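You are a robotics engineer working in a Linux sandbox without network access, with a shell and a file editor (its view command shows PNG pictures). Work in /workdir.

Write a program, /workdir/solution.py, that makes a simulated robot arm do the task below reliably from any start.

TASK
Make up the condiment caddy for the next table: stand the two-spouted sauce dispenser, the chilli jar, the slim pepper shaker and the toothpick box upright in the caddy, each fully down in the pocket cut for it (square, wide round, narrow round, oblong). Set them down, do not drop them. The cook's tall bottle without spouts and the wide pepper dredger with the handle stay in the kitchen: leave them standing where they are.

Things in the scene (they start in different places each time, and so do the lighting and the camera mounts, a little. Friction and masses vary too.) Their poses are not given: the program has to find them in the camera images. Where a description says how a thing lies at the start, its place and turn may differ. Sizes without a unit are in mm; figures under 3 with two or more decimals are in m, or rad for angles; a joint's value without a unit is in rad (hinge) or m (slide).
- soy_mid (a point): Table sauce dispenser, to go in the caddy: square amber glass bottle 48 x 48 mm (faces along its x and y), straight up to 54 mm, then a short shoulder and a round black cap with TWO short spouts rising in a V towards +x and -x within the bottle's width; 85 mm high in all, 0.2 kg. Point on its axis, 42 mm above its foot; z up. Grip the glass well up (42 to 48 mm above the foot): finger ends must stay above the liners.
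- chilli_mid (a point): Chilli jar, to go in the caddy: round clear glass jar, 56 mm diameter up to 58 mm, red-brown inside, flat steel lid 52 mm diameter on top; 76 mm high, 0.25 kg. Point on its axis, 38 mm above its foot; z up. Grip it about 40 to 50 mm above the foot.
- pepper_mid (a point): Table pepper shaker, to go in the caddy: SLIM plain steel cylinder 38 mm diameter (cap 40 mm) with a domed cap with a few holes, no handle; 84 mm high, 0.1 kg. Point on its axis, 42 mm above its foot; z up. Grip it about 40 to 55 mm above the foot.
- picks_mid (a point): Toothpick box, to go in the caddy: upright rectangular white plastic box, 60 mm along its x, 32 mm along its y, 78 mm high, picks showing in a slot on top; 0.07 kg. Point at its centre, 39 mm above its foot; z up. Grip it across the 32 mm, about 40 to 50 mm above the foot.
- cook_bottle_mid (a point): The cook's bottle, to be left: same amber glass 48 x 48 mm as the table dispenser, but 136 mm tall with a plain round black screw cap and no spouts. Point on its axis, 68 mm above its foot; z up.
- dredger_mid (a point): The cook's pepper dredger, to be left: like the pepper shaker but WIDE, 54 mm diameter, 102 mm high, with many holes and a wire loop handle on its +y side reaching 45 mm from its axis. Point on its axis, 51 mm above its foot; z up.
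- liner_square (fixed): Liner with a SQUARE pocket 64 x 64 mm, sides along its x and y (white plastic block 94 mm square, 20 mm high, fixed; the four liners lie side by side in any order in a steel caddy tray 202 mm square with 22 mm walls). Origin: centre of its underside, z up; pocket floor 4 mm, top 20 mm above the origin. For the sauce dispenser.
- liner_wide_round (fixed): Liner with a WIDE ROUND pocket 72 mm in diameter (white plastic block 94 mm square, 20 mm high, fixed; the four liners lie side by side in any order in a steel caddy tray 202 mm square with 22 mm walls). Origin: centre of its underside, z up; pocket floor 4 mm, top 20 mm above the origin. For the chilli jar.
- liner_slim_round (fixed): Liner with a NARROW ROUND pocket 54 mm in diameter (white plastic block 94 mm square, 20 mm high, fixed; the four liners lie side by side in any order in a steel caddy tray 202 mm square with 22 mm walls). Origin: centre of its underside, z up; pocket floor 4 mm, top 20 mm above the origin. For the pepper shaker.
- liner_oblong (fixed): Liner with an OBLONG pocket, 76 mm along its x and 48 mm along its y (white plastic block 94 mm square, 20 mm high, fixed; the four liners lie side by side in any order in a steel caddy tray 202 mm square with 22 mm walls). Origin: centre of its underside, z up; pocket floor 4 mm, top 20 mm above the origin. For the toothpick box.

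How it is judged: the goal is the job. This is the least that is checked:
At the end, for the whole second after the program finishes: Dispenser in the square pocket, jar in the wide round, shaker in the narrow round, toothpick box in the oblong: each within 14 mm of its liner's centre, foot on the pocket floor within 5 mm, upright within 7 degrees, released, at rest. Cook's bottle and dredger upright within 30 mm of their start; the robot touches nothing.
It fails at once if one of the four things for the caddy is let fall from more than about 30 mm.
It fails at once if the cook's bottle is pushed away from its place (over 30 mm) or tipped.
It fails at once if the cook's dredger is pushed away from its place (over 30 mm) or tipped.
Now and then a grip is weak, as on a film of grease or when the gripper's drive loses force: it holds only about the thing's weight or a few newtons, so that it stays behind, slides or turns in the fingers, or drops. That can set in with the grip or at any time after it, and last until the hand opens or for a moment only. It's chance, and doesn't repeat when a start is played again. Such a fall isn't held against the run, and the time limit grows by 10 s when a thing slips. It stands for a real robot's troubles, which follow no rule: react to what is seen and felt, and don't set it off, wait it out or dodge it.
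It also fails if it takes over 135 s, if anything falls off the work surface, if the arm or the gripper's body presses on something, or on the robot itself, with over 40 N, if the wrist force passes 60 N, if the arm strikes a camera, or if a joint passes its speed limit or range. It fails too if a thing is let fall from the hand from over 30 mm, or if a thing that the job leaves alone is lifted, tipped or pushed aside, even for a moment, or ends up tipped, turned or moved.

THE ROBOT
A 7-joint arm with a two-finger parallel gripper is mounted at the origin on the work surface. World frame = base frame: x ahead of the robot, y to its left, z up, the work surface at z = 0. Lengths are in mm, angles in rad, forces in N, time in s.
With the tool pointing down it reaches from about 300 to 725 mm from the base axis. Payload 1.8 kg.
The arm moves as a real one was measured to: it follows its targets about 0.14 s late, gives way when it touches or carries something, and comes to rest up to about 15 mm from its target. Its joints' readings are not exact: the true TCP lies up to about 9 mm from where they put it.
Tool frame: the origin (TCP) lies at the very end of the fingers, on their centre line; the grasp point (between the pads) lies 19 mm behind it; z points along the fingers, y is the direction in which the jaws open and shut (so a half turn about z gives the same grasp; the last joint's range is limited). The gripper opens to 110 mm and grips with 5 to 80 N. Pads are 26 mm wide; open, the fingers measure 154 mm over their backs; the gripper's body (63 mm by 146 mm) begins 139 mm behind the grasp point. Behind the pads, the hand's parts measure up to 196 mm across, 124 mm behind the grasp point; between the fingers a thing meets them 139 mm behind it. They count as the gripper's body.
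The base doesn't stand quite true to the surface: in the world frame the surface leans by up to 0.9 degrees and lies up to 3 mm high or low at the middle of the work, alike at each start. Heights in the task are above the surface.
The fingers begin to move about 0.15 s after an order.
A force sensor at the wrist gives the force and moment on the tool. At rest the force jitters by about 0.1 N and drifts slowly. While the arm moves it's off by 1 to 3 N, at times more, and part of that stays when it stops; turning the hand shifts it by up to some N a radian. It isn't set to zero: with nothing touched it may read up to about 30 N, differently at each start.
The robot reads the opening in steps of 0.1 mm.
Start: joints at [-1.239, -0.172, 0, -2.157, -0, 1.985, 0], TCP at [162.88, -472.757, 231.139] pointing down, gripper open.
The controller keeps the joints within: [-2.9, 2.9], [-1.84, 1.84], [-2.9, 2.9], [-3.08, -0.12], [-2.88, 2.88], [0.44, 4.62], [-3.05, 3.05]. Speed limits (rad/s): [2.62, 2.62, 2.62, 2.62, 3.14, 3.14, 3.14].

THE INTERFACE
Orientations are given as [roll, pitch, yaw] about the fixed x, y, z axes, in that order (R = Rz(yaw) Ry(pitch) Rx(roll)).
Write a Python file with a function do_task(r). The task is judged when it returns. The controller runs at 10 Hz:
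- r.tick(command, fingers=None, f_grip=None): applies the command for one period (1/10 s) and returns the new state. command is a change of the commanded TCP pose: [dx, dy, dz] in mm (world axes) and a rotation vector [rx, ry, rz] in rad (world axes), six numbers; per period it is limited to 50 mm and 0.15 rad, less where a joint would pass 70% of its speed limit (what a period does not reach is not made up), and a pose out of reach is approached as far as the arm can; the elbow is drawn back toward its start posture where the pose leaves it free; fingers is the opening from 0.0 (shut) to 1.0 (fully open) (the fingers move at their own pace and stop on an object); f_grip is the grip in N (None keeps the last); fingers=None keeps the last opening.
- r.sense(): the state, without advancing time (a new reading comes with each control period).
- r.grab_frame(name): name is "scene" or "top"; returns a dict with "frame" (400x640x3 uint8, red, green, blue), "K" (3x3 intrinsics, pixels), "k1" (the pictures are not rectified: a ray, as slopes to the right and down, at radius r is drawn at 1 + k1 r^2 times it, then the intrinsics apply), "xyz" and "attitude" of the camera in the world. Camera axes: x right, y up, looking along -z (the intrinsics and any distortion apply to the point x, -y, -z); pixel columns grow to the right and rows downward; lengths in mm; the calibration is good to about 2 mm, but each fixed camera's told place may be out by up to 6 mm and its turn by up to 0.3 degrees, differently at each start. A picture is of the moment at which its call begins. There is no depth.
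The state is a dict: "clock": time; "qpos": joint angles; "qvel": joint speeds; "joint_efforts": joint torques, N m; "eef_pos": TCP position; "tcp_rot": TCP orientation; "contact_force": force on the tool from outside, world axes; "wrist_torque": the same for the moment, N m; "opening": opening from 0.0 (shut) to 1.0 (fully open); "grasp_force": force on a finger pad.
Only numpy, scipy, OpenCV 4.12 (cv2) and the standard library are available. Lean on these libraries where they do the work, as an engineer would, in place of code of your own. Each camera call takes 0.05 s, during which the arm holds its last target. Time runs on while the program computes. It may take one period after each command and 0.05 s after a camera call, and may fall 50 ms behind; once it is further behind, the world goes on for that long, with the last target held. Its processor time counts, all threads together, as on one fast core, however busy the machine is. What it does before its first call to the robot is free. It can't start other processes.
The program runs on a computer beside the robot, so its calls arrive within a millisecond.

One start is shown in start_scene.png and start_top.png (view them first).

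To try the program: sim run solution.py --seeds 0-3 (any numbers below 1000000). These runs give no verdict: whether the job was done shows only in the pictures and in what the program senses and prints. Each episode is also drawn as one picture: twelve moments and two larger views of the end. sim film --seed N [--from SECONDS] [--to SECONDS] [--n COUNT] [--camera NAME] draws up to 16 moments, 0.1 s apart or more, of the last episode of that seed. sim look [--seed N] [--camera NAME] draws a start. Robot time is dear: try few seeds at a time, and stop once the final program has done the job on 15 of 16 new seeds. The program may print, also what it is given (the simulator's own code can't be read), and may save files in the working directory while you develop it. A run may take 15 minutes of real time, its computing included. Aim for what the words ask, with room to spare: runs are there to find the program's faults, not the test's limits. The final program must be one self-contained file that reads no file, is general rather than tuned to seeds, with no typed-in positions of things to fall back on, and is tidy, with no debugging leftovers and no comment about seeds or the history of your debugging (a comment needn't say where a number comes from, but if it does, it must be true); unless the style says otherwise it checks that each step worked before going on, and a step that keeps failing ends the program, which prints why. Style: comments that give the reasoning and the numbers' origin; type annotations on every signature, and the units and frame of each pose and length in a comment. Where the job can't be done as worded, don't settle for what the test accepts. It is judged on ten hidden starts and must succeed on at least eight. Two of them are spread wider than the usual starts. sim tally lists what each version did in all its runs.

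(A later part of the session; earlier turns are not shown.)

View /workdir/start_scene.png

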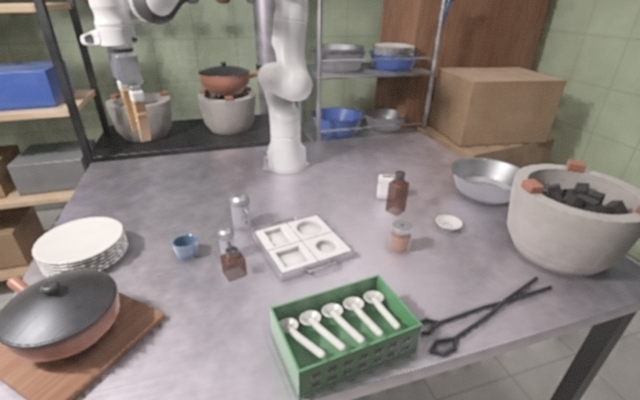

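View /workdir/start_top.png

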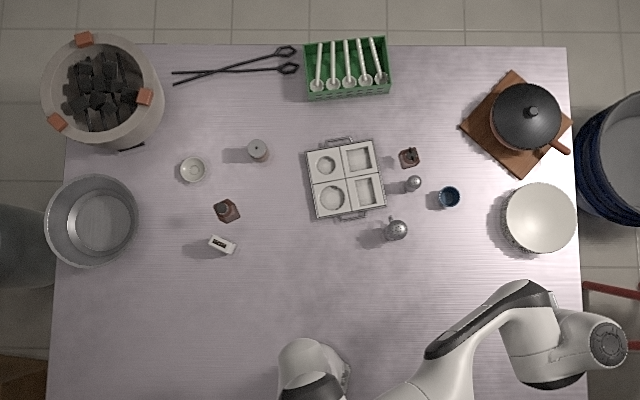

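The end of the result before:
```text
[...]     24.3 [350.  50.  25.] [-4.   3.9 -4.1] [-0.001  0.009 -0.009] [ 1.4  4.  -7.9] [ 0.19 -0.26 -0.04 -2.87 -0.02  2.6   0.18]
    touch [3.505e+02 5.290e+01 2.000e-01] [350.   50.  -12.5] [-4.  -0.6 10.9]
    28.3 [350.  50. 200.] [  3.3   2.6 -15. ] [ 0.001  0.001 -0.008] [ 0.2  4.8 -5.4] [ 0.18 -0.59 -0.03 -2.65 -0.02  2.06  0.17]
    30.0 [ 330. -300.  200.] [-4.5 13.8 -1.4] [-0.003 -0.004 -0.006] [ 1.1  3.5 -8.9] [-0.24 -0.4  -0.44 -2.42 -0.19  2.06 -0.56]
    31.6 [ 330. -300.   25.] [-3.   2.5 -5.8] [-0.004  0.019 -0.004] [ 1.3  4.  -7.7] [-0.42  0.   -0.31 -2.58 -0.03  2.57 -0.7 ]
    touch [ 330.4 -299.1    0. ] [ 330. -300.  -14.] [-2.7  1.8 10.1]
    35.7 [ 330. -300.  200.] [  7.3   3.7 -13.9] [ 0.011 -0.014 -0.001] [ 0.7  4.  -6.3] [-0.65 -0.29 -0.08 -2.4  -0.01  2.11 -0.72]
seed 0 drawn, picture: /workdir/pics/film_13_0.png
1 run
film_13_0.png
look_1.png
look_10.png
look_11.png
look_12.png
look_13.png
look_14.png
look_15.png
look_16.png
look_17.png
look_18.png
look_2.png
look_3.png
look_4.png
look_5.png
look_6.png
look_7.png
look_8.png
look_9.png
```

```bash
cd /workdir; python3 -c "
from com import *
log,shots=pickle.load(open('data/exp1.pkl','rb'))
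rows=[]
for n in ('scene','top'):
  L=[]
  for s,fr in shots[:7]+shots[8::2]:
    f=fr[n];c=proj(f,s['eef_pos']+[0,0,50]);w=50
    a=cv2.getRectSubPix(f['frame'],(2*w,2*w),tuple(map(float,c)));a=cv2.resize(a,None,fx=4,fy=4,interpolation=cv2.INTER_CUBIC)
    R=Rot.from_euler('xyz',s['tcp_rot'])
    for sg in(-1,1):
      p=proj(f,s['eef_pos']+R.apply([0,sg*55*s['opening'],0]));p=(p-c+w)*4
      cv2.circle(a,tuple(int(v) for v in p),2,(255,0,0),-1)
    L.append(a)
  rows+= [np.hstack(L[:5]),np.hstack(L[5:])]
cv2.imwrite('t.png',np.vstack(rows)[...,::-1])
np.set_printoptions(linewidth=200,suppress=True,precision=1)
for p,q,s in log[140:215]: print(round(s['clock'],1),p,s['eef_pos']-p,s['contact_force'])
print([round(s['opening']*110,1) for p,q,s in log[46:75]])
"
```

View /workdir/t.png

View /workdir/pics/film_13_0.png

```text
14.8 [555. 240. 200.] [-42.8  17.1   1.8] [ 0.3  4.3 -6.4]
14.9 [581.  225.1 200. ] [-43.9  17.3   1.7] [-0.4  3.2 -8.7]
15.0 [605.6 211.1 200. ] [-42.9  16.8   0.9] [ 0.4  3.1 -8.4]
15.1 [627.2 198.8 200. ] [-39.8  15.5  -0.2] [ 0.9  5.5 -6.4]
15.2 [644.4 188.9 200. ] [-34.4  13.   -1.5] [ 2.   3.3 -8.1]
15.3 [655.9 182.4 200. ] [-26.4   9.2  -2.8] [ 1.1  3.6 -8.3]
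15.4 [660. 180. 200.] [-15.8   4.3  -4.1] [ 2.3  3.1 -6.8]
15.5 [660.  180.  192.5] [-6.4  0.7  1.7] [ 2.4  3.1 -6.6]
15.6 [660.  180.  172.7] [-3.2 -0.2 16.8] [ 2.3  3.1 -6.3]
15.7 [660.  180.  144.6] [-2.   0.6 34.6] [ 1.2  3.9 -5.5]
15.8 [660.  180.  112.5] [ 0.7  2.2 46.9] [ 1.9  5.  -5.3]
15.9 [660.  180.   80.4] [ 2.1  3.4 49.3] [ 2.4  4.4 -7.1]
16.0 [660.  180.   52.3] [ 1.6  3.8 42.3] [ 1.   4.3 -6.3]
16.1 [660.  180.   32.5] [ 0.   3.5 28.2] [ 2.3  3.9 -8.9]
16.2 [660. 180.  25.] [-1.7  3.1  8.7] [  0.9   3.2 -11. ]
16.3 [660. 180.  25.] [-2.6  2.7 -7. ] [  1.4   3.2 -10.1]
16.4 [660. 180.  25.] [ -2.5   2.3 -11.2] [ 0.6  3.8 -8.8]
16.5 [660. 180.  25.] [ -1.7   2.2 -10.1] [ 1.3  4.2 -7.7]
16.6 [660. 180.  25.] [-1.   2.  -8.7] [ 1.   3.9 -7.5]
16.7 [660. 180.  25.] [-0.5  1.6 -7.9] [ 0.9  4.4 -7.7]
16.8 [660. 180.  25.] [-0.2  1.1 -7.7] [ 1.3  4.3 -7.5]
16.9 [660. 180.  25.] [-0.2  0.6 -7.8] [ 1.6  4.3 -7.6]
17.0 [660. 180.  25.] [-0.1  0.  -7.9] [ 1.2  4.  -7.7]
17.2 [660. 180.  25.] [ 0.  -0.6 -8.1] [ 1.3  3.9 -7.7]
17.3 [660. 180.  25.] [ 0.1 -0.9 -8.2] [ 0.8  4.1 -7.7]
17.4 [660. 180.  25.] [ 0.2 -1.4 -8.2] [ 0.9  4.  -7.7]
17.5 [660.  180.   23.5] [ 0.3 -1.8 -6.8] [ 1.   4.  -7.7]
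17.6 [660. 180.  22.] [ 0.5 -2.2 -5.4] [ 1.   4.  -8.3]
17.7 [660.  180.   20.5] [ 0.7 -2.5 -3.9] [ 0.8  4.1 -7.8]
17.8 [660. 180.  19.] [ 0.9 -2.8 -2.4] [ 1.1  4.4 -7.7]
17.9 [660.  180.   17.5] [ 1.  -2.9 -1. ] [ 1.   4.4 -7.8]
18.0 [660. 180.  16.] [ 1.2 -2.9  0.5] [ 1.1  4.4 -7.6]
18.1 [660.  180.   14.5] [ 1.2 -2.9  1.9] [ 1.1  4.1 -7.7]
18.2 [660. 180.  13.] [ 1.2 -3.   2.8] [ 0.9  3.8 -8. ]
18.3 [660.  180.   11.5] [ 1.1 -3.   3.1] [ 1.7  3.9 -7.5]
18.4 [660. 180.  10.] [ 1. -3.  3.] [ 1.3  4.2 -7.5]
18.5 [660.  180.    8.5] [ 0.9 -3.   2.7] [ 1.   3.8 -7.6]
18.6 [660. 180.   7.] [ 0.9 -3.   2.5] [ 0.6  4.5 -7.5]
18.7 [660.  180.    5.5] [ 0.9 -3.   2.4] [ 1.4  4.  -7.7]
18.8 [660. 180.   4.] [ 0.9 -3.   2.4] [ 1.1  4.6 -7.6]
18.9 [660.  180.    2.5] [ 1.  -3.   2.5] [ 1.   4.  -5.8]
19.0 [660. 180.   1.] [ 1.  -3.   3.8] [ 0.3  3.4 -3.9]
19.1 [660.  180.   -0.5] [ 1.  -3.   5.3] [ 0.4  3.6 -3.7]
19.2 [660. 180.  -2.] [ 1.  -3.   6.8] [ 0.3  3.6 -3.4]
19.3 [660.  180.   -3.5] [ 1.  -2.9  8.3] [-0.1  3.7 -3.1]
19.4 [660. 180.  -5.] [ 1.  -3.   9.7] [-0.2  3.4 -2.5]
19.5 [660.  180.   -6.5] [ 1.  -2.9 11.1] [-0.4  3.6 -1.5]
19.6 [660. 180.  -8.] [ 1.  -2.9 12.6] [-0.3  3.6 -0.7]
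19.7 [660.  180.   -9.5] [ 1.  -2.9 14. ] [-0.6  3.5 -0.2]
19.8 [660. 180. -11.] [ 1.  -2.9 15.4] [-0.9  3.8  1.1]
19.9 [660.  180.  -12.5] [ 1.  -2.9 16.9] [-1.4  3.5  1.8]
20.0 [660. 180. -14.] [ 1.  -2.9 18.3] [-1.3  3.4  2.7]
20.2 [660. 180.  -8.] [ 1.  -2.9 12.3] [-1.3  3.2  3.3]
20.3 [660.  180.    8.3] [ 1.2 -2.9 -3.5] [-1.4  3.4 -1.7]
20.4 [660.  180.   32.2] [  1.8  -2.7 -26.2] [ 0.9  4.1 -8.6]
20.5 [660.  180.   61.3] [  2.9  -2.7 -48. ] [  0.1   3.6 -10.5]
20.6 [660. 180.  93.] [  3.9  -2.9 -60.1] [  2.6   3.7 -10.5]
20.7 [660.  180.  124.7] [  5.3  -2.9 -60.6] [  2.7   3.9 -10.9]
20.8 [660.  180.  153.8] [  5.9  -2.9 -52.7] [ 0.8  2.9 -7.2]
20.9 [660.  180.  177.7] [  5.1  -3.1 -40.5] [ 1.4  3.7 -8.3]
21.0 [660. 180. 194.] [  3.7  -3.3 -26.6] [-0.2  3.2 -6.3]
21.1 [660. 180. 200.] [  2.7  -3.5 -11.6] [ 2.1  4.2 -5.4]
21.2 [656.5 178.5 200. ] [ 6.  -1.9 -1.4] [ 1.4  3.9 -5.3]
21.3 [646.7 174.4 200. ] [15.5  1.8 -0.4] [ 1.4  5.  -7.2]
21.4 [631.4 168.  200. ] [27.2  6.3 -3.4] [ 2.2  5.5 -7.9]
21.5 [611.6 159.7 200. ] [38.9 10.7 -7.1] [ 2.2  4.6 -8.7]
21.6 [588.1 149.8 200. ] [49.4 14.4 -8.8] [ 2.7  5.3 -8. ]
21.7 [561.9 138.9 200. ] [56.9 17.1 -8.1] [ 1.5  3.9 -7.9]
21.8 [533.9 127.1 200. ] [61.2 18.6 -5.7] [ 2.1  5.  -7.6]
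21.9 [505. 115. 200.] [62.5 19.1 -3.1] [ 1.2  4.4 -6.4]
22.0 [476.1 102.9 200. ] [61.2 19.  -1. ] [ 0.8  5.3 -6.1]
22.1 [448.1  91.1 200. ] [57.8 18.3  0. ] [ 1.6  2.8 -5.7]
22.2 [421.9  80.2 200. ] [52.8 17.2  0.4] [ 0.8  4.3 -8.7]
22.3 [398.4  70.3 200. ] [46.8 15.8  0.3] [ 1.2  5.3 -8. ]
22.4 [378.6  62.  200. ] [40.7 14.6 -0. ] [ 0.   4.6 -7.8]
[110.0, 100.9, 64.7, 23.6, 2.9, 0.5, 0.5, 0.5, 0.5, 0.5, 0.5, 0.5, 0.5, 9.5, 45.7, 86.8, 107.2, 109.7, 109.9, 110.0, 110.0, 110.0, 110.0, 110.0, 110.0, 110.0, 110.0, 110.0, 110.0]
```

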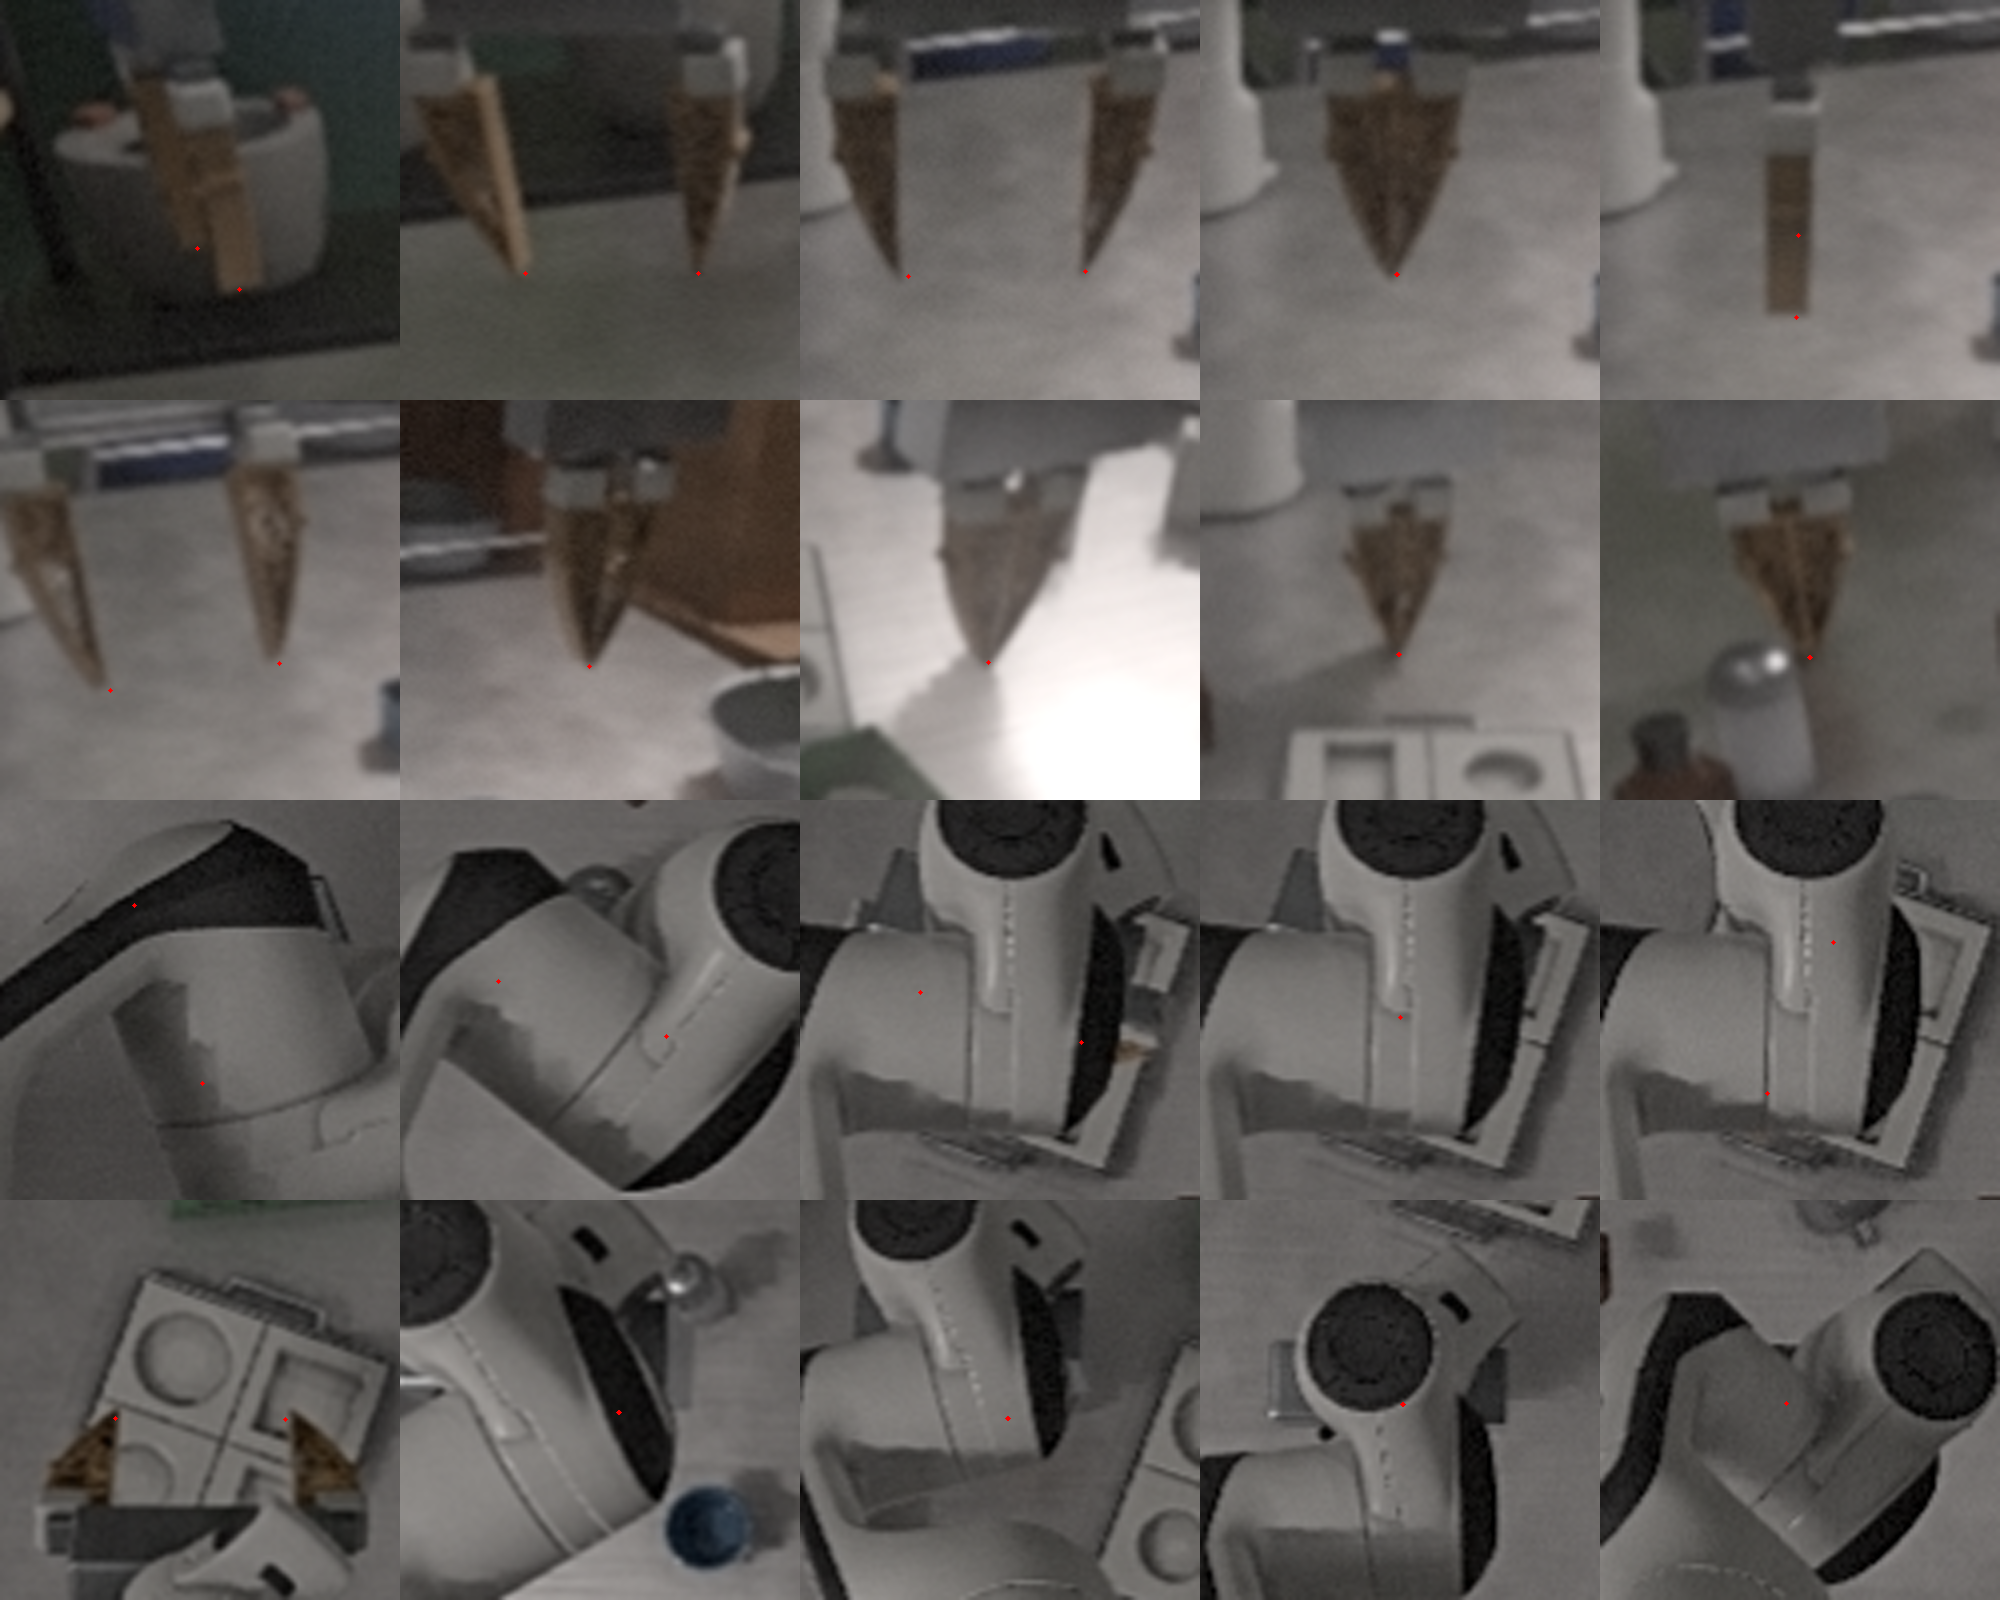

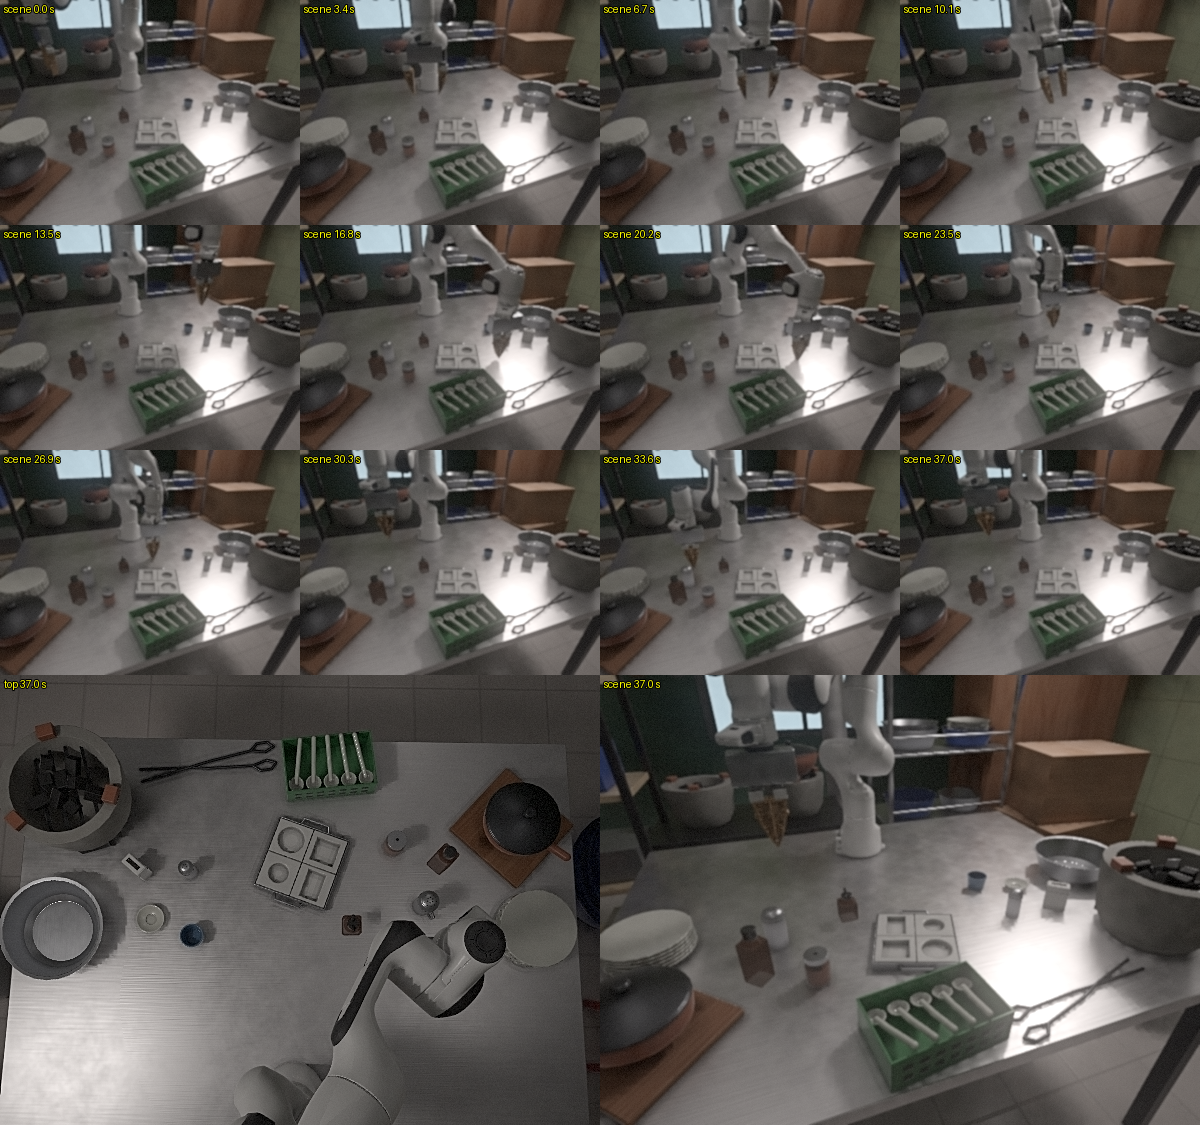

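```bash
cd /workdir; python3 -c "
from com import *
L=[]
for i,(x0,x1,y0,y1) in ((3,(150,270,205,295)),(3,(380,500,170,260)),(4,(150,270,200,290)),(4,(400,520,160,250)),(2,(150,270,195,285)),(2,(360,480,165,255)),(5,(130,250,195,285)),(5,(250,370,210,300))):
    f=load(i)['scene'];a=f['frame'][y0:y1,x0:x1];L.append(cv2.resize(np.clip(a*140/np.median(a),0,255),None,fx=7,fy=7,interpolation=cv2.INTER_CUBIC))
cv2.imwrite('t.png',np.clip(np.vstack([np.hstack(L[i:i+2]) for i in range(0,8,2)]),0,255).astype(np.uint8)[...,::-1])
f=load(3)
A=[]
for n,z in (('top',0),('top',100)):
  a=rect(f[n],f[n]['frame'],z,1.,(150,950),(-750,750)).clip(0,255).astype(np.uint8)
  for x in range(200,950,100): cv2.line(a,(0,950-x),(1500,950-x),(255,0,0),1)
  for y in range(-700,750,100): cv2.line(a,(750-y,0),(750-y,800),(255,0,0),1)
  A.append(a)
cv2.imwrite('s.png',np.vstack(A)[...,::-1])
"; for s in $(seq 100 159); do sim look --seed $s --camera top; sim look --seed $s --camera scene; done | sed -n '1p;$p'
```

View /workdir/t.png

View /workdir/s.png

```text
picture: /workdir/pics/look_19.png
picture: /workdir/pics/look_138.png
```

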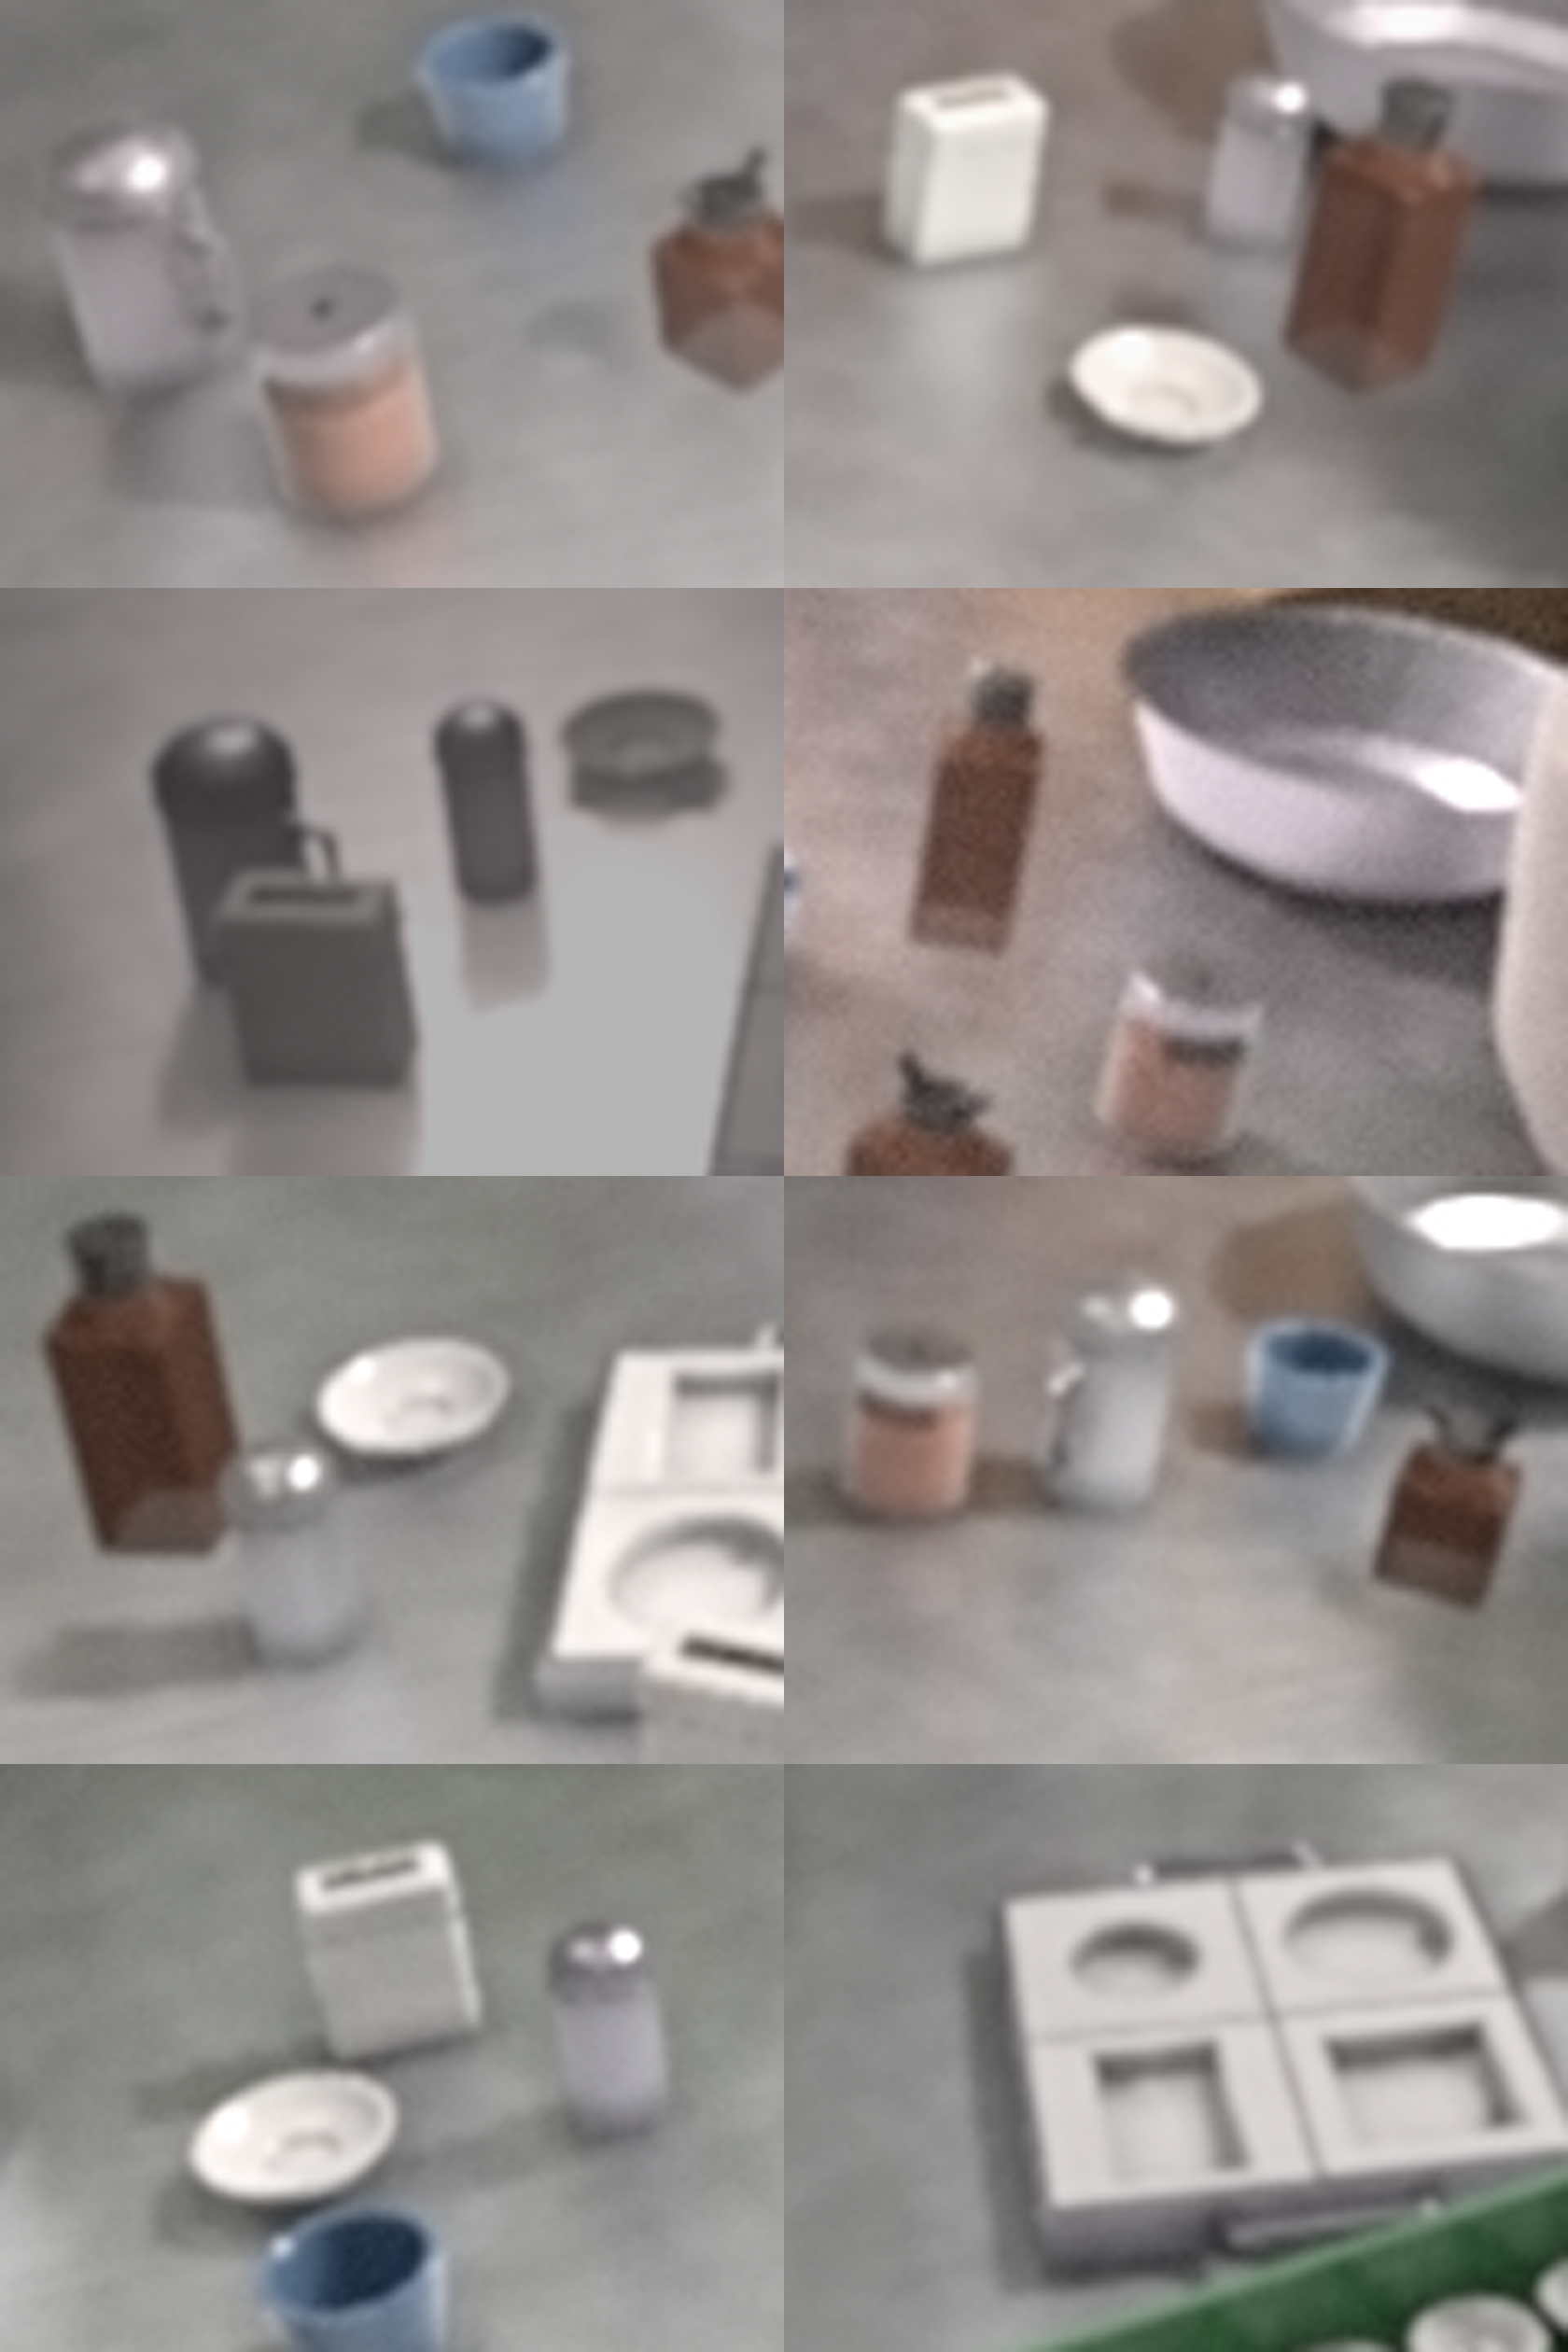

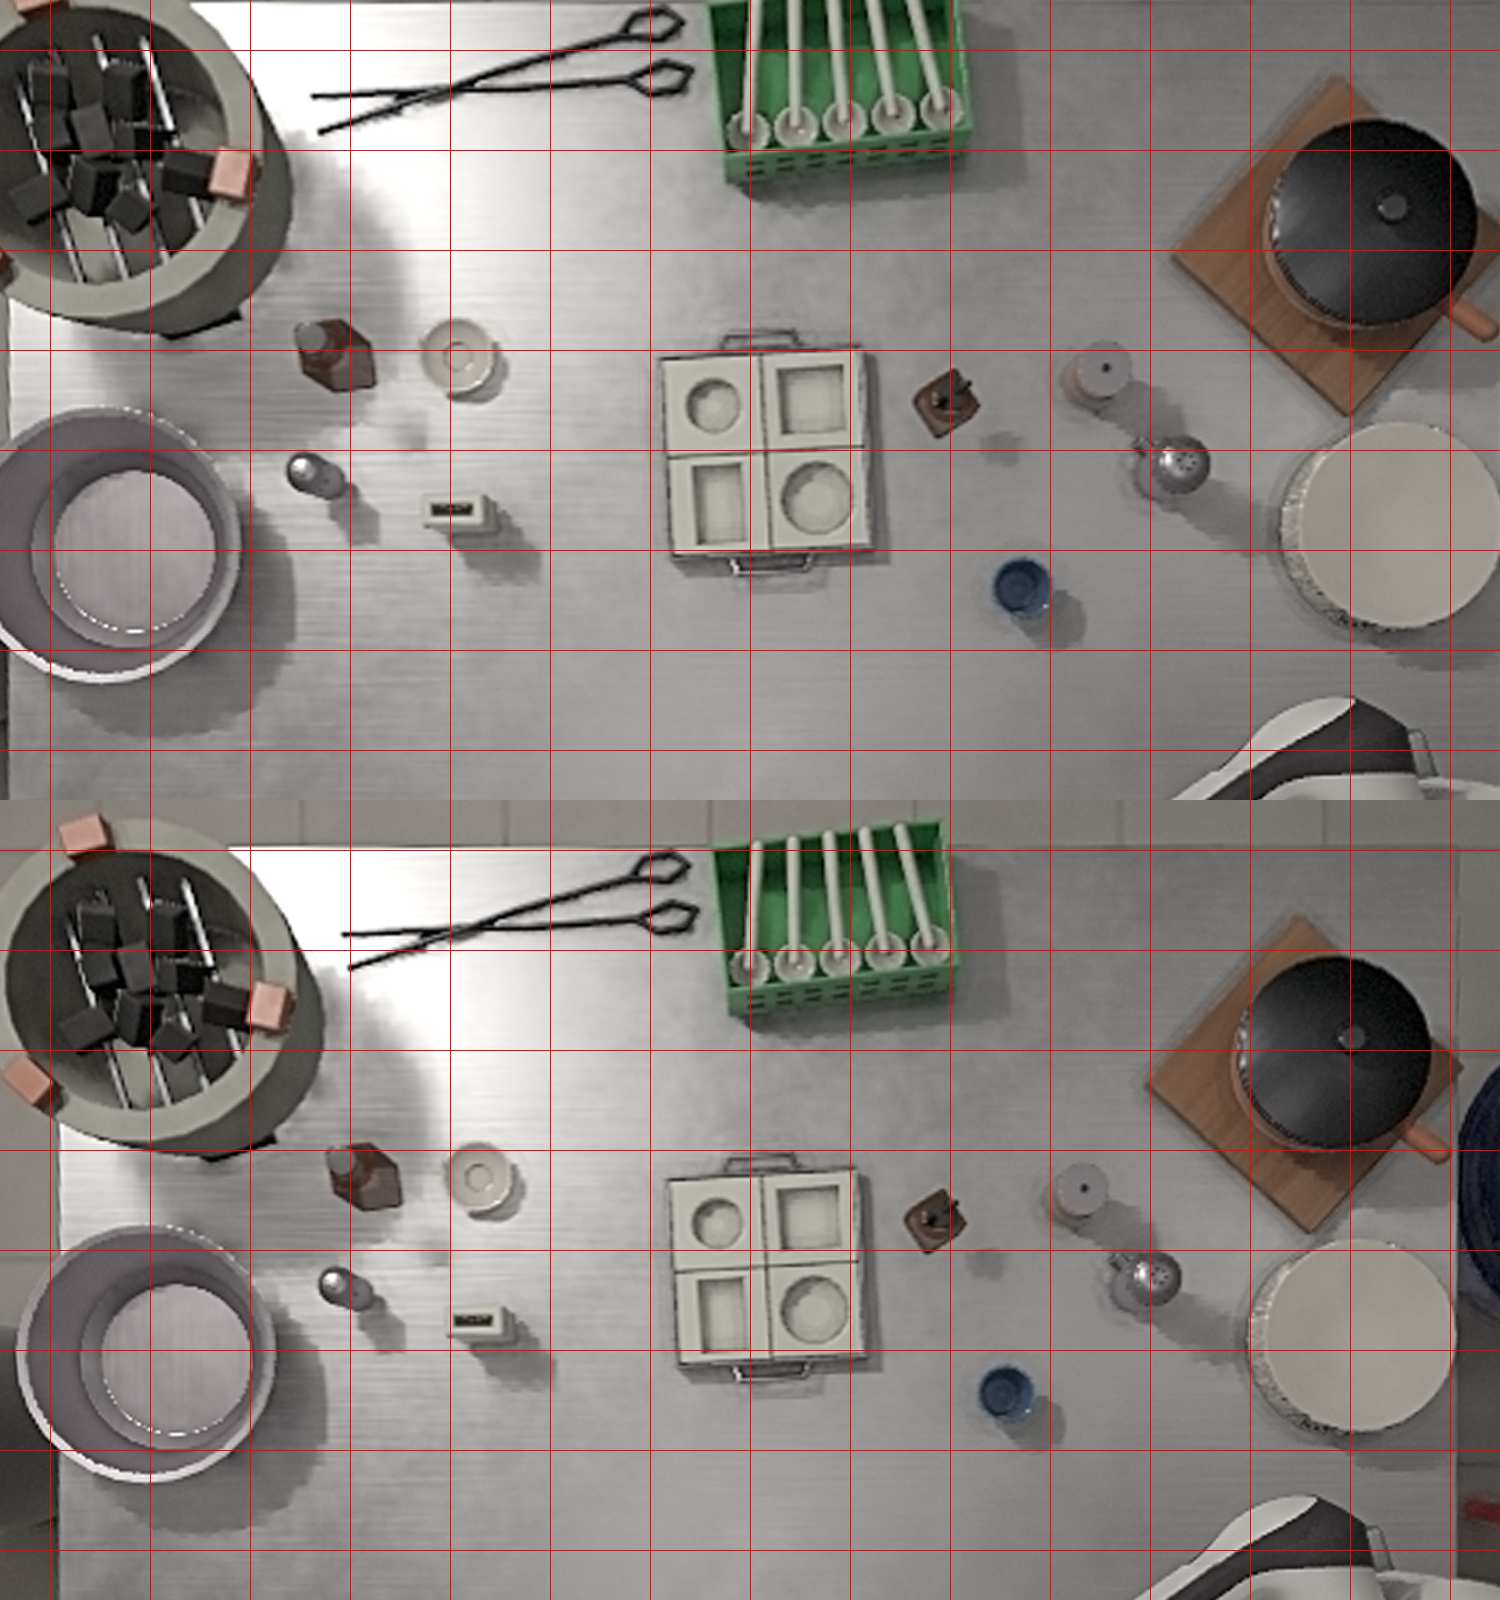

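```bash
cd /workdir; cat > mklook.py <<'E'
# dev tool: estimate camera poses of the uncalibrated `look` pictures from the fixed clutter
from com import *
from scipy.optimize import least_squares
import sys
ref=load(3)
def unp(f,uv,z):
    K=f['K'];u=(uv[0]-K[0,2])/K[0,0];v=(uv[1]-K[1,2])/K[0,0];d=1+f['k1']*(u*u+v*v);u/=d;v/=d
    ray=Rot.from_euler('xyz',f['attitude']).apply([u,-v,-1]);return f['xyz']+ray*(z-f['xyz'][2])/ray[2]
def G(a):
    g=np.log(cv2.GaussianBlur(a.astype(np.float32),(0,0),1)+10)
    e=np.sqrt((cv2.Sobel(g,-1,1,0)**2+cv2.Sobel(g,-1,0,1)**2).sum(2));return e/(e+.5)
W=np.array([[900,100,5],[900,200,5],[880,330,5],[790,20,60],[810,-200,60],[900,-100,60],[740,-430,15],[590,-600,15],[900,-580,15],[470,-530,40],[560,-600,50],[450,500,80],[550,560,80],[350,560,80],[730,460,190],[0,0,30],[900,-190,70],[900,30,70]],float)
def reg(n,img):
    f=ref[n];A=G(f['frame']);B=G(img);P=[];U=[]
    for w in W:
        c=proj(f,w);h=18;m=45
        if not(10<c[0]<630 and 10<c[1]<390):continue
        t=cv2.getRectSubPix(A,(2*h+1,)*2,tuple(map(float,c)));S=cv2.getRectSubPix(B,(2*(h+m)+1,)*2,tuple(map(float,c)))
        M=cv2.matchTemplate(S,t,cv2.TM_CCOEFF_NORMED);_,v,_,l=cv2.minMaxLoc(M)
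        if v>.45:P.append(w);U.append(c+np.array(l)-m)
    P=np.array(P);U=np.array(U)
    def mk(x):return dict(f,xyz=f['xyz']+x[:3]*20,attitude=f['attitude']+x[3:]*.03,frame=img)
    x=np.zeros(6)
    for sc in(8,3,1):x=least_squares(lambda x:np.r_[(proj(mk(x),P)-U).ravel(),x*.7],x,loss='cauchy',f_scale=sc).x
    return mk(x),int((np.linalg.norm(proj(mk(x),P)-U,axis=1)<2).sum())
out=[]
a,b=int(sys.argv[1]),int(sys.argv[2])
for i in range(a,b,2):
    d={};q=[]
    for n,j in(('top',i),('scene',i+1)):
        d[n],k=reg(n,cv2.imread(f'pics/look_{j}.png')[...,::-1].astype(np.float32));q.append(k)
    print(q,end='');out.append(d)
pickle.dump(out,open(sys.argv[3],'wb'))
E
python3 mklook.py 19 139 data/looks.pkl
cat > p1.py <<'E'
"""Make up the condiment caddy: stand four table items in their pockets.

Plan: find the caddy and the items by matching 3-D outline models in both cameras; show the
fingers to the cameras to tie arm, cameras and table together; then move the items one at a
time, setting each down by touch and checking the result in the pictures.

Units are mm, rad, N and s. Poses are in the world (base) frame unless a comment says otherwise.
A `pose` of a thing is (x, y, yaw) of its foot on the table.
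"""
from __future__ import annotations

import itertools
from dataclasses import dataclass, field
from typing import Any, Callable

import cv2
import numpy as np
from scipy import ndimage, optimize
from scipy.spatial.transform import Rotation

Array = np.ndarray
cv2.setNumThreads(1)  # the time of all threads is charged, so more threads gain nothing


class Failure(Exception):
    """A step keeps failing; the message says why."""


# ------------------------------------------------------------------------------------ shapes

EDGE_COS, EDGE_SIN, WARM, LIGHT = range(4)  # channels of a feature picture, see `features`


def ring(diameter: float, z: float) -> Array:
    """Level circle about the z axis (mm, thing's frame)."""
    a = np.linspace(0, 2 * np.pi, 32, endpoint=False)
    return np.c_[diameter / 2 * np.cos(a), diameter / 2 * np.sin(a), np.full(32, z)]


def rect(length: float, width: float, z: float) -> Array:
    """Level rectangle about the z axis, `length` along x (mm, thing's frame)."""
    return np.array([[sx * length / 2, sy * width / 2, z]
                     for sx, sy in ((1, 1), (-1, 1), (-1, -1), (1, -1))])


def dome(diameter: float, z_base: float, z_top: float) -> Array:
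    """Points on a half ellipsoid standing on the circle at `z_base` (mm, thing's frame)."""
    return np.vstack([ring(diameter * np.cos(a), z_base + (z_top - z_base) * np.sin(a))
                      for a in np.linspace(0, 1.4, 5)])


@dataclass
class Shape:
    """What a thing looks like; all points in mm in its own frame (origin at the foot, z up)."""
    solids: list[Array] = field(default_factory=list)  # convex parts whose outline shows
    rims: list[Array] = field(default_factory=list)  # closed edges on its top
    tints: list[tuple[int, float, Array]] = field(default_factory=list)  # channel, weight, points
    radius: float = 0.0  # of the upright cylinder that contains it, mm
    height: float = 0.0  # mm
    period: float = 0.0  # turn after which it looks the same, rad; 0 if it is round


def bottle(straight: float, neck: float, top: float, height: float) -> Shape:
    """Amber 48 mm bottle: heights (mm) of the straight glass, the cap's foot and top, and all."""
    glass = np.vstack([rect(48, 48, 0), rect(48, 48, straight), ring(30, neck)])
    cap = np.vstack([ring(CAP, neck), ring(CAP, top)])
    amber = np.vstack([rect(36, 36, z) for z in np.linspace(8, straight - 4, 4)])
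    return Shape([glass, cap], [], [(WARM, 0.5, amber), (LIGHT, -0.2, ring(14, top))],
                 34, height, np.pi / 2)


def steel_pot(diameter: float, height: float, rise: float, radius: float) -> Shape:
    """Steel cylinder under a cap 2 mm wider whose dome is `rise` high (all mm)."""
    cap = np.vstack([ring(diameter + 2, height - rise - 8), dome(diameter + 2, height - rise, height)])
    body = np.vstack([ring(diameter, 0), ring(diameter, height - rise)])
    return Shape([cap, body], [], [], radius, height)


CAP = 28
SHAPES = {
    "soy": bottle(54, 62, 74, 85),
    "cook_bottle": bottle(104, 116, 136, 136),
    "picks": Shape([np.vstack([rect(60, 32, 0), rect(60, 32, 78)])], [rect(60, 32, 78), rect(40, 12, 78)],
                   [(LIGHT, -0.4, np.vstack([rect(30, 3, 78), rect(10, 3, 78)])),
                    (LIGHT, 0.3, np.vstack([rect(50, 22, 78), rect(16, 22, 78)]))], 34, 78, np.pi),
    "chilli": Shape([np.vstack([ring(52, 64), ring(52, 76)]), np.vstack([ring(56, 0), ring(56, 58)])],
                    [ring(52, 76)], [(WARM, 0.5, np.vstack([ring(48, 12), ring(48, 36)])[::2])], 28, 76),
    "pepper": steel_pot(38, 84, 12, 20),
    "dredger": steel_pot(54, 102, 16, 45),
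    "cup": Shape([np.vstack([ring(44, 0), ring(60, 45)])], [ring(60, 45)],
                 [(WARM, -0.6, ring(36, 40)[::2])], 31, 48),
    "dish": Shape([ring(76, 16)], [], [(LIGHT, 0.2, ring(56, 14)[::2])], 39, 20),
}

PITCH = 96.0  # between liner centres, mm
LINER_TOP = 22.0  # above the table, mm
POCKET_DEPTH = 16.0  # mm
QUARTERS = PITCH / 2 * np.array([[1, 1, 0], [-1, 1, 0], [-1, -1, 0], [1, -1, 0]])  # caddy's frame
POCKETS = {"soy": rect(64, 64, LINER_TOP), "chilli": ring(72, LINER_TOP),
           "pepper": ring(54, LINER_TOP), "picks": rect(76, 48, LINER_TOP)}
SEAMS = np.array([[a, b, LINER_TOP][::1] for t in np.linspace(-88, 88, 24) for a, b in ((t, 0), (0, t))])
CADDY = Shape([], [rect(94, 94, LINER_TOP) + q for q in QUARTERS],
              [(LIGHT, -0.5, SEAMS)] + [(LIGHT, 0.125, SEAMS + [a, b, 0]) for a in (-7, 7) for b in (-7, 7)],
              143, 30, np.pi / 2)


def turn(yaw: float) -> Array:
    """Rotation matrix about z by `yaw` rad."""
    c, s = np.cos(yaw), np.sin(yaw)
    return np.array([[c, -s, 0], [s, c, 0], [0, 0, 1]])


# ----------------------------------------------------------------------------------- cameras

@dataclass
class Camera:
    """Pinhole camera with one radial distortion term."""
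    K: Array  # pixels
    k1: float
    xyz: Array  # mm, world
    R: Array  # camera axes in the world

    def project(self, points: Array) -> Array:
        """Pixels (column, row) of world points (mm)."""
        q = (points - self.xyz) @ self.R
        slope = q[..., :2] / q[..., 2:] * [-1, 1]
        slope = slope * (1 + self.k1 * np.sum(slope ** 2, -1, keepdims=True))
        return slope * np.diag(self.K)[:2] + self.K[:2, 2]

    def nudged(self, error: Array) -> Camera:
        """This camera shifted by error[:3] (mm) and turned by error[3:] (rad), world axes."""
        return Camera(self.K, self.k1, self.xyz + error[:3],
                      Rotation.from_rotvec(error[3:]).as_matrix() @ self.R)


ZOOM = 2  # feature pictures are enlarged so that edges can be placed between pixels


def features(picture: Array) -> Array:
    """Four-channel picture of cues that depend little on the lighting, each within -1..1.

    Edges are stored as strength times (cos, sin) of twice their direction: the match with a
    model edge is then a plain product, and texture that runs every way averages to nothing.
    WARM is red against blue and LIGHT is brightness, both relative to the surroundings.
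    """
    log = np.log(picture + 12.0)  # the offset keeps noise in dark places small
    around = cv2.medianBlur(picture.astype(np.uint8), 51)
    relative = log - np.log(around.astype(np.float32) + 12.0)
    warm = cv2.GaussianBlur(relative[..., 0] - relative[..., 2], (0, 0), 0.7)
    grey = cv2.transform(log, np.full((1, 3), 1 / 3))
    light = cv2.transform(relative, np.full((1, 3), 1 / 3))
    planes = [cv2.resize(p, None, fx=ZOOM, fy=ZOOM, interpolation=cv2.INTER_CUBIC)
              for p in (cv2.GaussianBlur(grey, (0, 0), 0.5), warm, light)]
    cos = sin = power = 0.0
    for plane in planes[:2]:
        gx, gy = (cv2.Sobel(plane, -1, dx, 1 - dx, scale=ZOOM / 8) for dx in (1, 0))
        cos, sin, power = cos + gx * gx - gy * gy, sin + 2 * gx * gy, power + gx * gx + gy * gy
    strength = np.sqrt(power) + 1e-6
    gain = 1 / (strength * (strength + 0.04))  # a 4 % step per pixel counts as half an edge
    return cv2.merge([cos * gain, sin * gain, np.tanh(planes[1] / 0.25), np.tanh(planes[2] / 0.4)])


@dataclass
class Template:
    """A shape as one camera should see it: where to read the features and how to weigh them."""
    pixels: Array  # N x 2
    weights: Array  # N x 4

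    def scores(self, cues: Array, shifts: Array) -> Array:
        """Match with the feature picture `cues` for each shift (M x 2 pixels)."""
        at = ((self.pixels + 0.5) * ZOOM - 0.5).astype(np.float32) + (shifts * ZOOM).astype(np.float32)[:, None]
        values = cv2.remap(cues, at, None, cv2.INTER_LINEAR)
        return values.reshape(len(shifts), -1) @ self.weights.ravel().astype(np.float32)


def trace(line: Array, spacing: float, closed: bool = True) -> tuple[Array, Array]:
    """Evenly spaced points (pixels) along a polyline, and the edge weights that go with them."""
    line = np.vstack([line, line[:1]]) if closed else line
    steps = np.diff(line, axis=0)
    run = np.r_[0, np.cumsum(np.hypot(*steps.T))]
    count = max(int(run[-1] / spacing), 4)
    s = (np.arange(count) + 0.5) * run[-1] / count
    along = steps[np.searchsorted(run, s) - 1]
    double = 2 * np.arctan2(along[:, 0], -along[:, 1])  # twice the direction of the normal
    points = np.c_[np.interp(s, run, line[:, 0]), np.interp(s, run, line[:, 1])]
    return points, np.c_[np.cos(double), np.sin(double), np.zeros((count, 2))]


def outline(pixels: Array) -> Array:
    """Convex outline of some pixels, turning from the column axis to the row axis."""
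    return cv2.convexHull(pixels.astype(np.float32))[:, 0].astype(float)


def depth_inside(hull: Array, pixels: Array) -> Array:
    """How far (pixels) each point lies inside a convex outline; negative outside."""
    side = np.roll(hull, -1, 0) - hull
    inward = side[:, ::-1] * [-1, 1] / (np.hypot(*side.T)[:, None] + 1e-9)
    return (pixels @ inward.T - np.sum(hull * inward, 1)).min(1)


def make_template(camera: Camera, shape: Shape, R: Array, origin: Array, spacing: float) -> Template:
    """Template of `shape` with its axes `R` and its origin at `origin` (mm, world)."""
    def seen(points: Array) -> Array:
        return camera.project(points @ R.T + origin)

    parts = [trace(seen(rim), spacing) for rim in shape.rims]
    hulls = [outline(seen(solid)) for solid in shape.solids]
    for i, hull in enumerate(hulls):
        points, weights = trace(hull, spacing)
        for nearer in hulls[:i]:  # solids are listed so that each may hide those after it
            free = depth_inside(nearer, points) < -0.3
            points, weights = points[free], weights[free]
        parts.append((points, weights))
    count = sum(len(points) for points, _ in parts)
    parts = [(points, weights / count) for points, weights in parts]
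    for channel, weight, points in shape.tints:
        weights = np.zeros((len(points), 4))
        weights[:, channel] = weight / len(points)
        parts.append((seen(points), weights))
    return Template(np.vstack([p for p, _ in parts]), np.vstack([w for _, w in parts]))


def square_grid(reach: float, step: float) -> Array:
    """Offsets (N x 2) that fill the square of half side `reach`."""
    line = np.arange(-reach, reach + step / 2, step)
    return np.stack(np.meshgrid(line, line, indexing="ij"), -1).reshape(-1, 2)
E
```

```text
[11, 14][13, 10][8, 10][14, 14][11, 11][12, 15][16, 14][15, 12][13, 13][11, 10][10, 12][15, 11][12, 13][14, 8][16, 16][15, 14][13, 11][13, 8][16, 10][14, 11][11, 12][12, 13][13, 17][14, 16][13, 14][16, 11][14, 12][13, 15][14, 9][14, 9][18, 14][13, 8][15, 14][13, 15][12, 9][14, 13][14, 11][12, 14][15, 17][15, 12][16, 14][15, 15][17, 13][12, 11][14, 12][16, 12][11, 13][13, 10][13, 11][7, 11][14, 11][17, 12][11, 14][11, 11][13, 9][13, 11][11, 11][13, 11][13, 12][14, 13]
```

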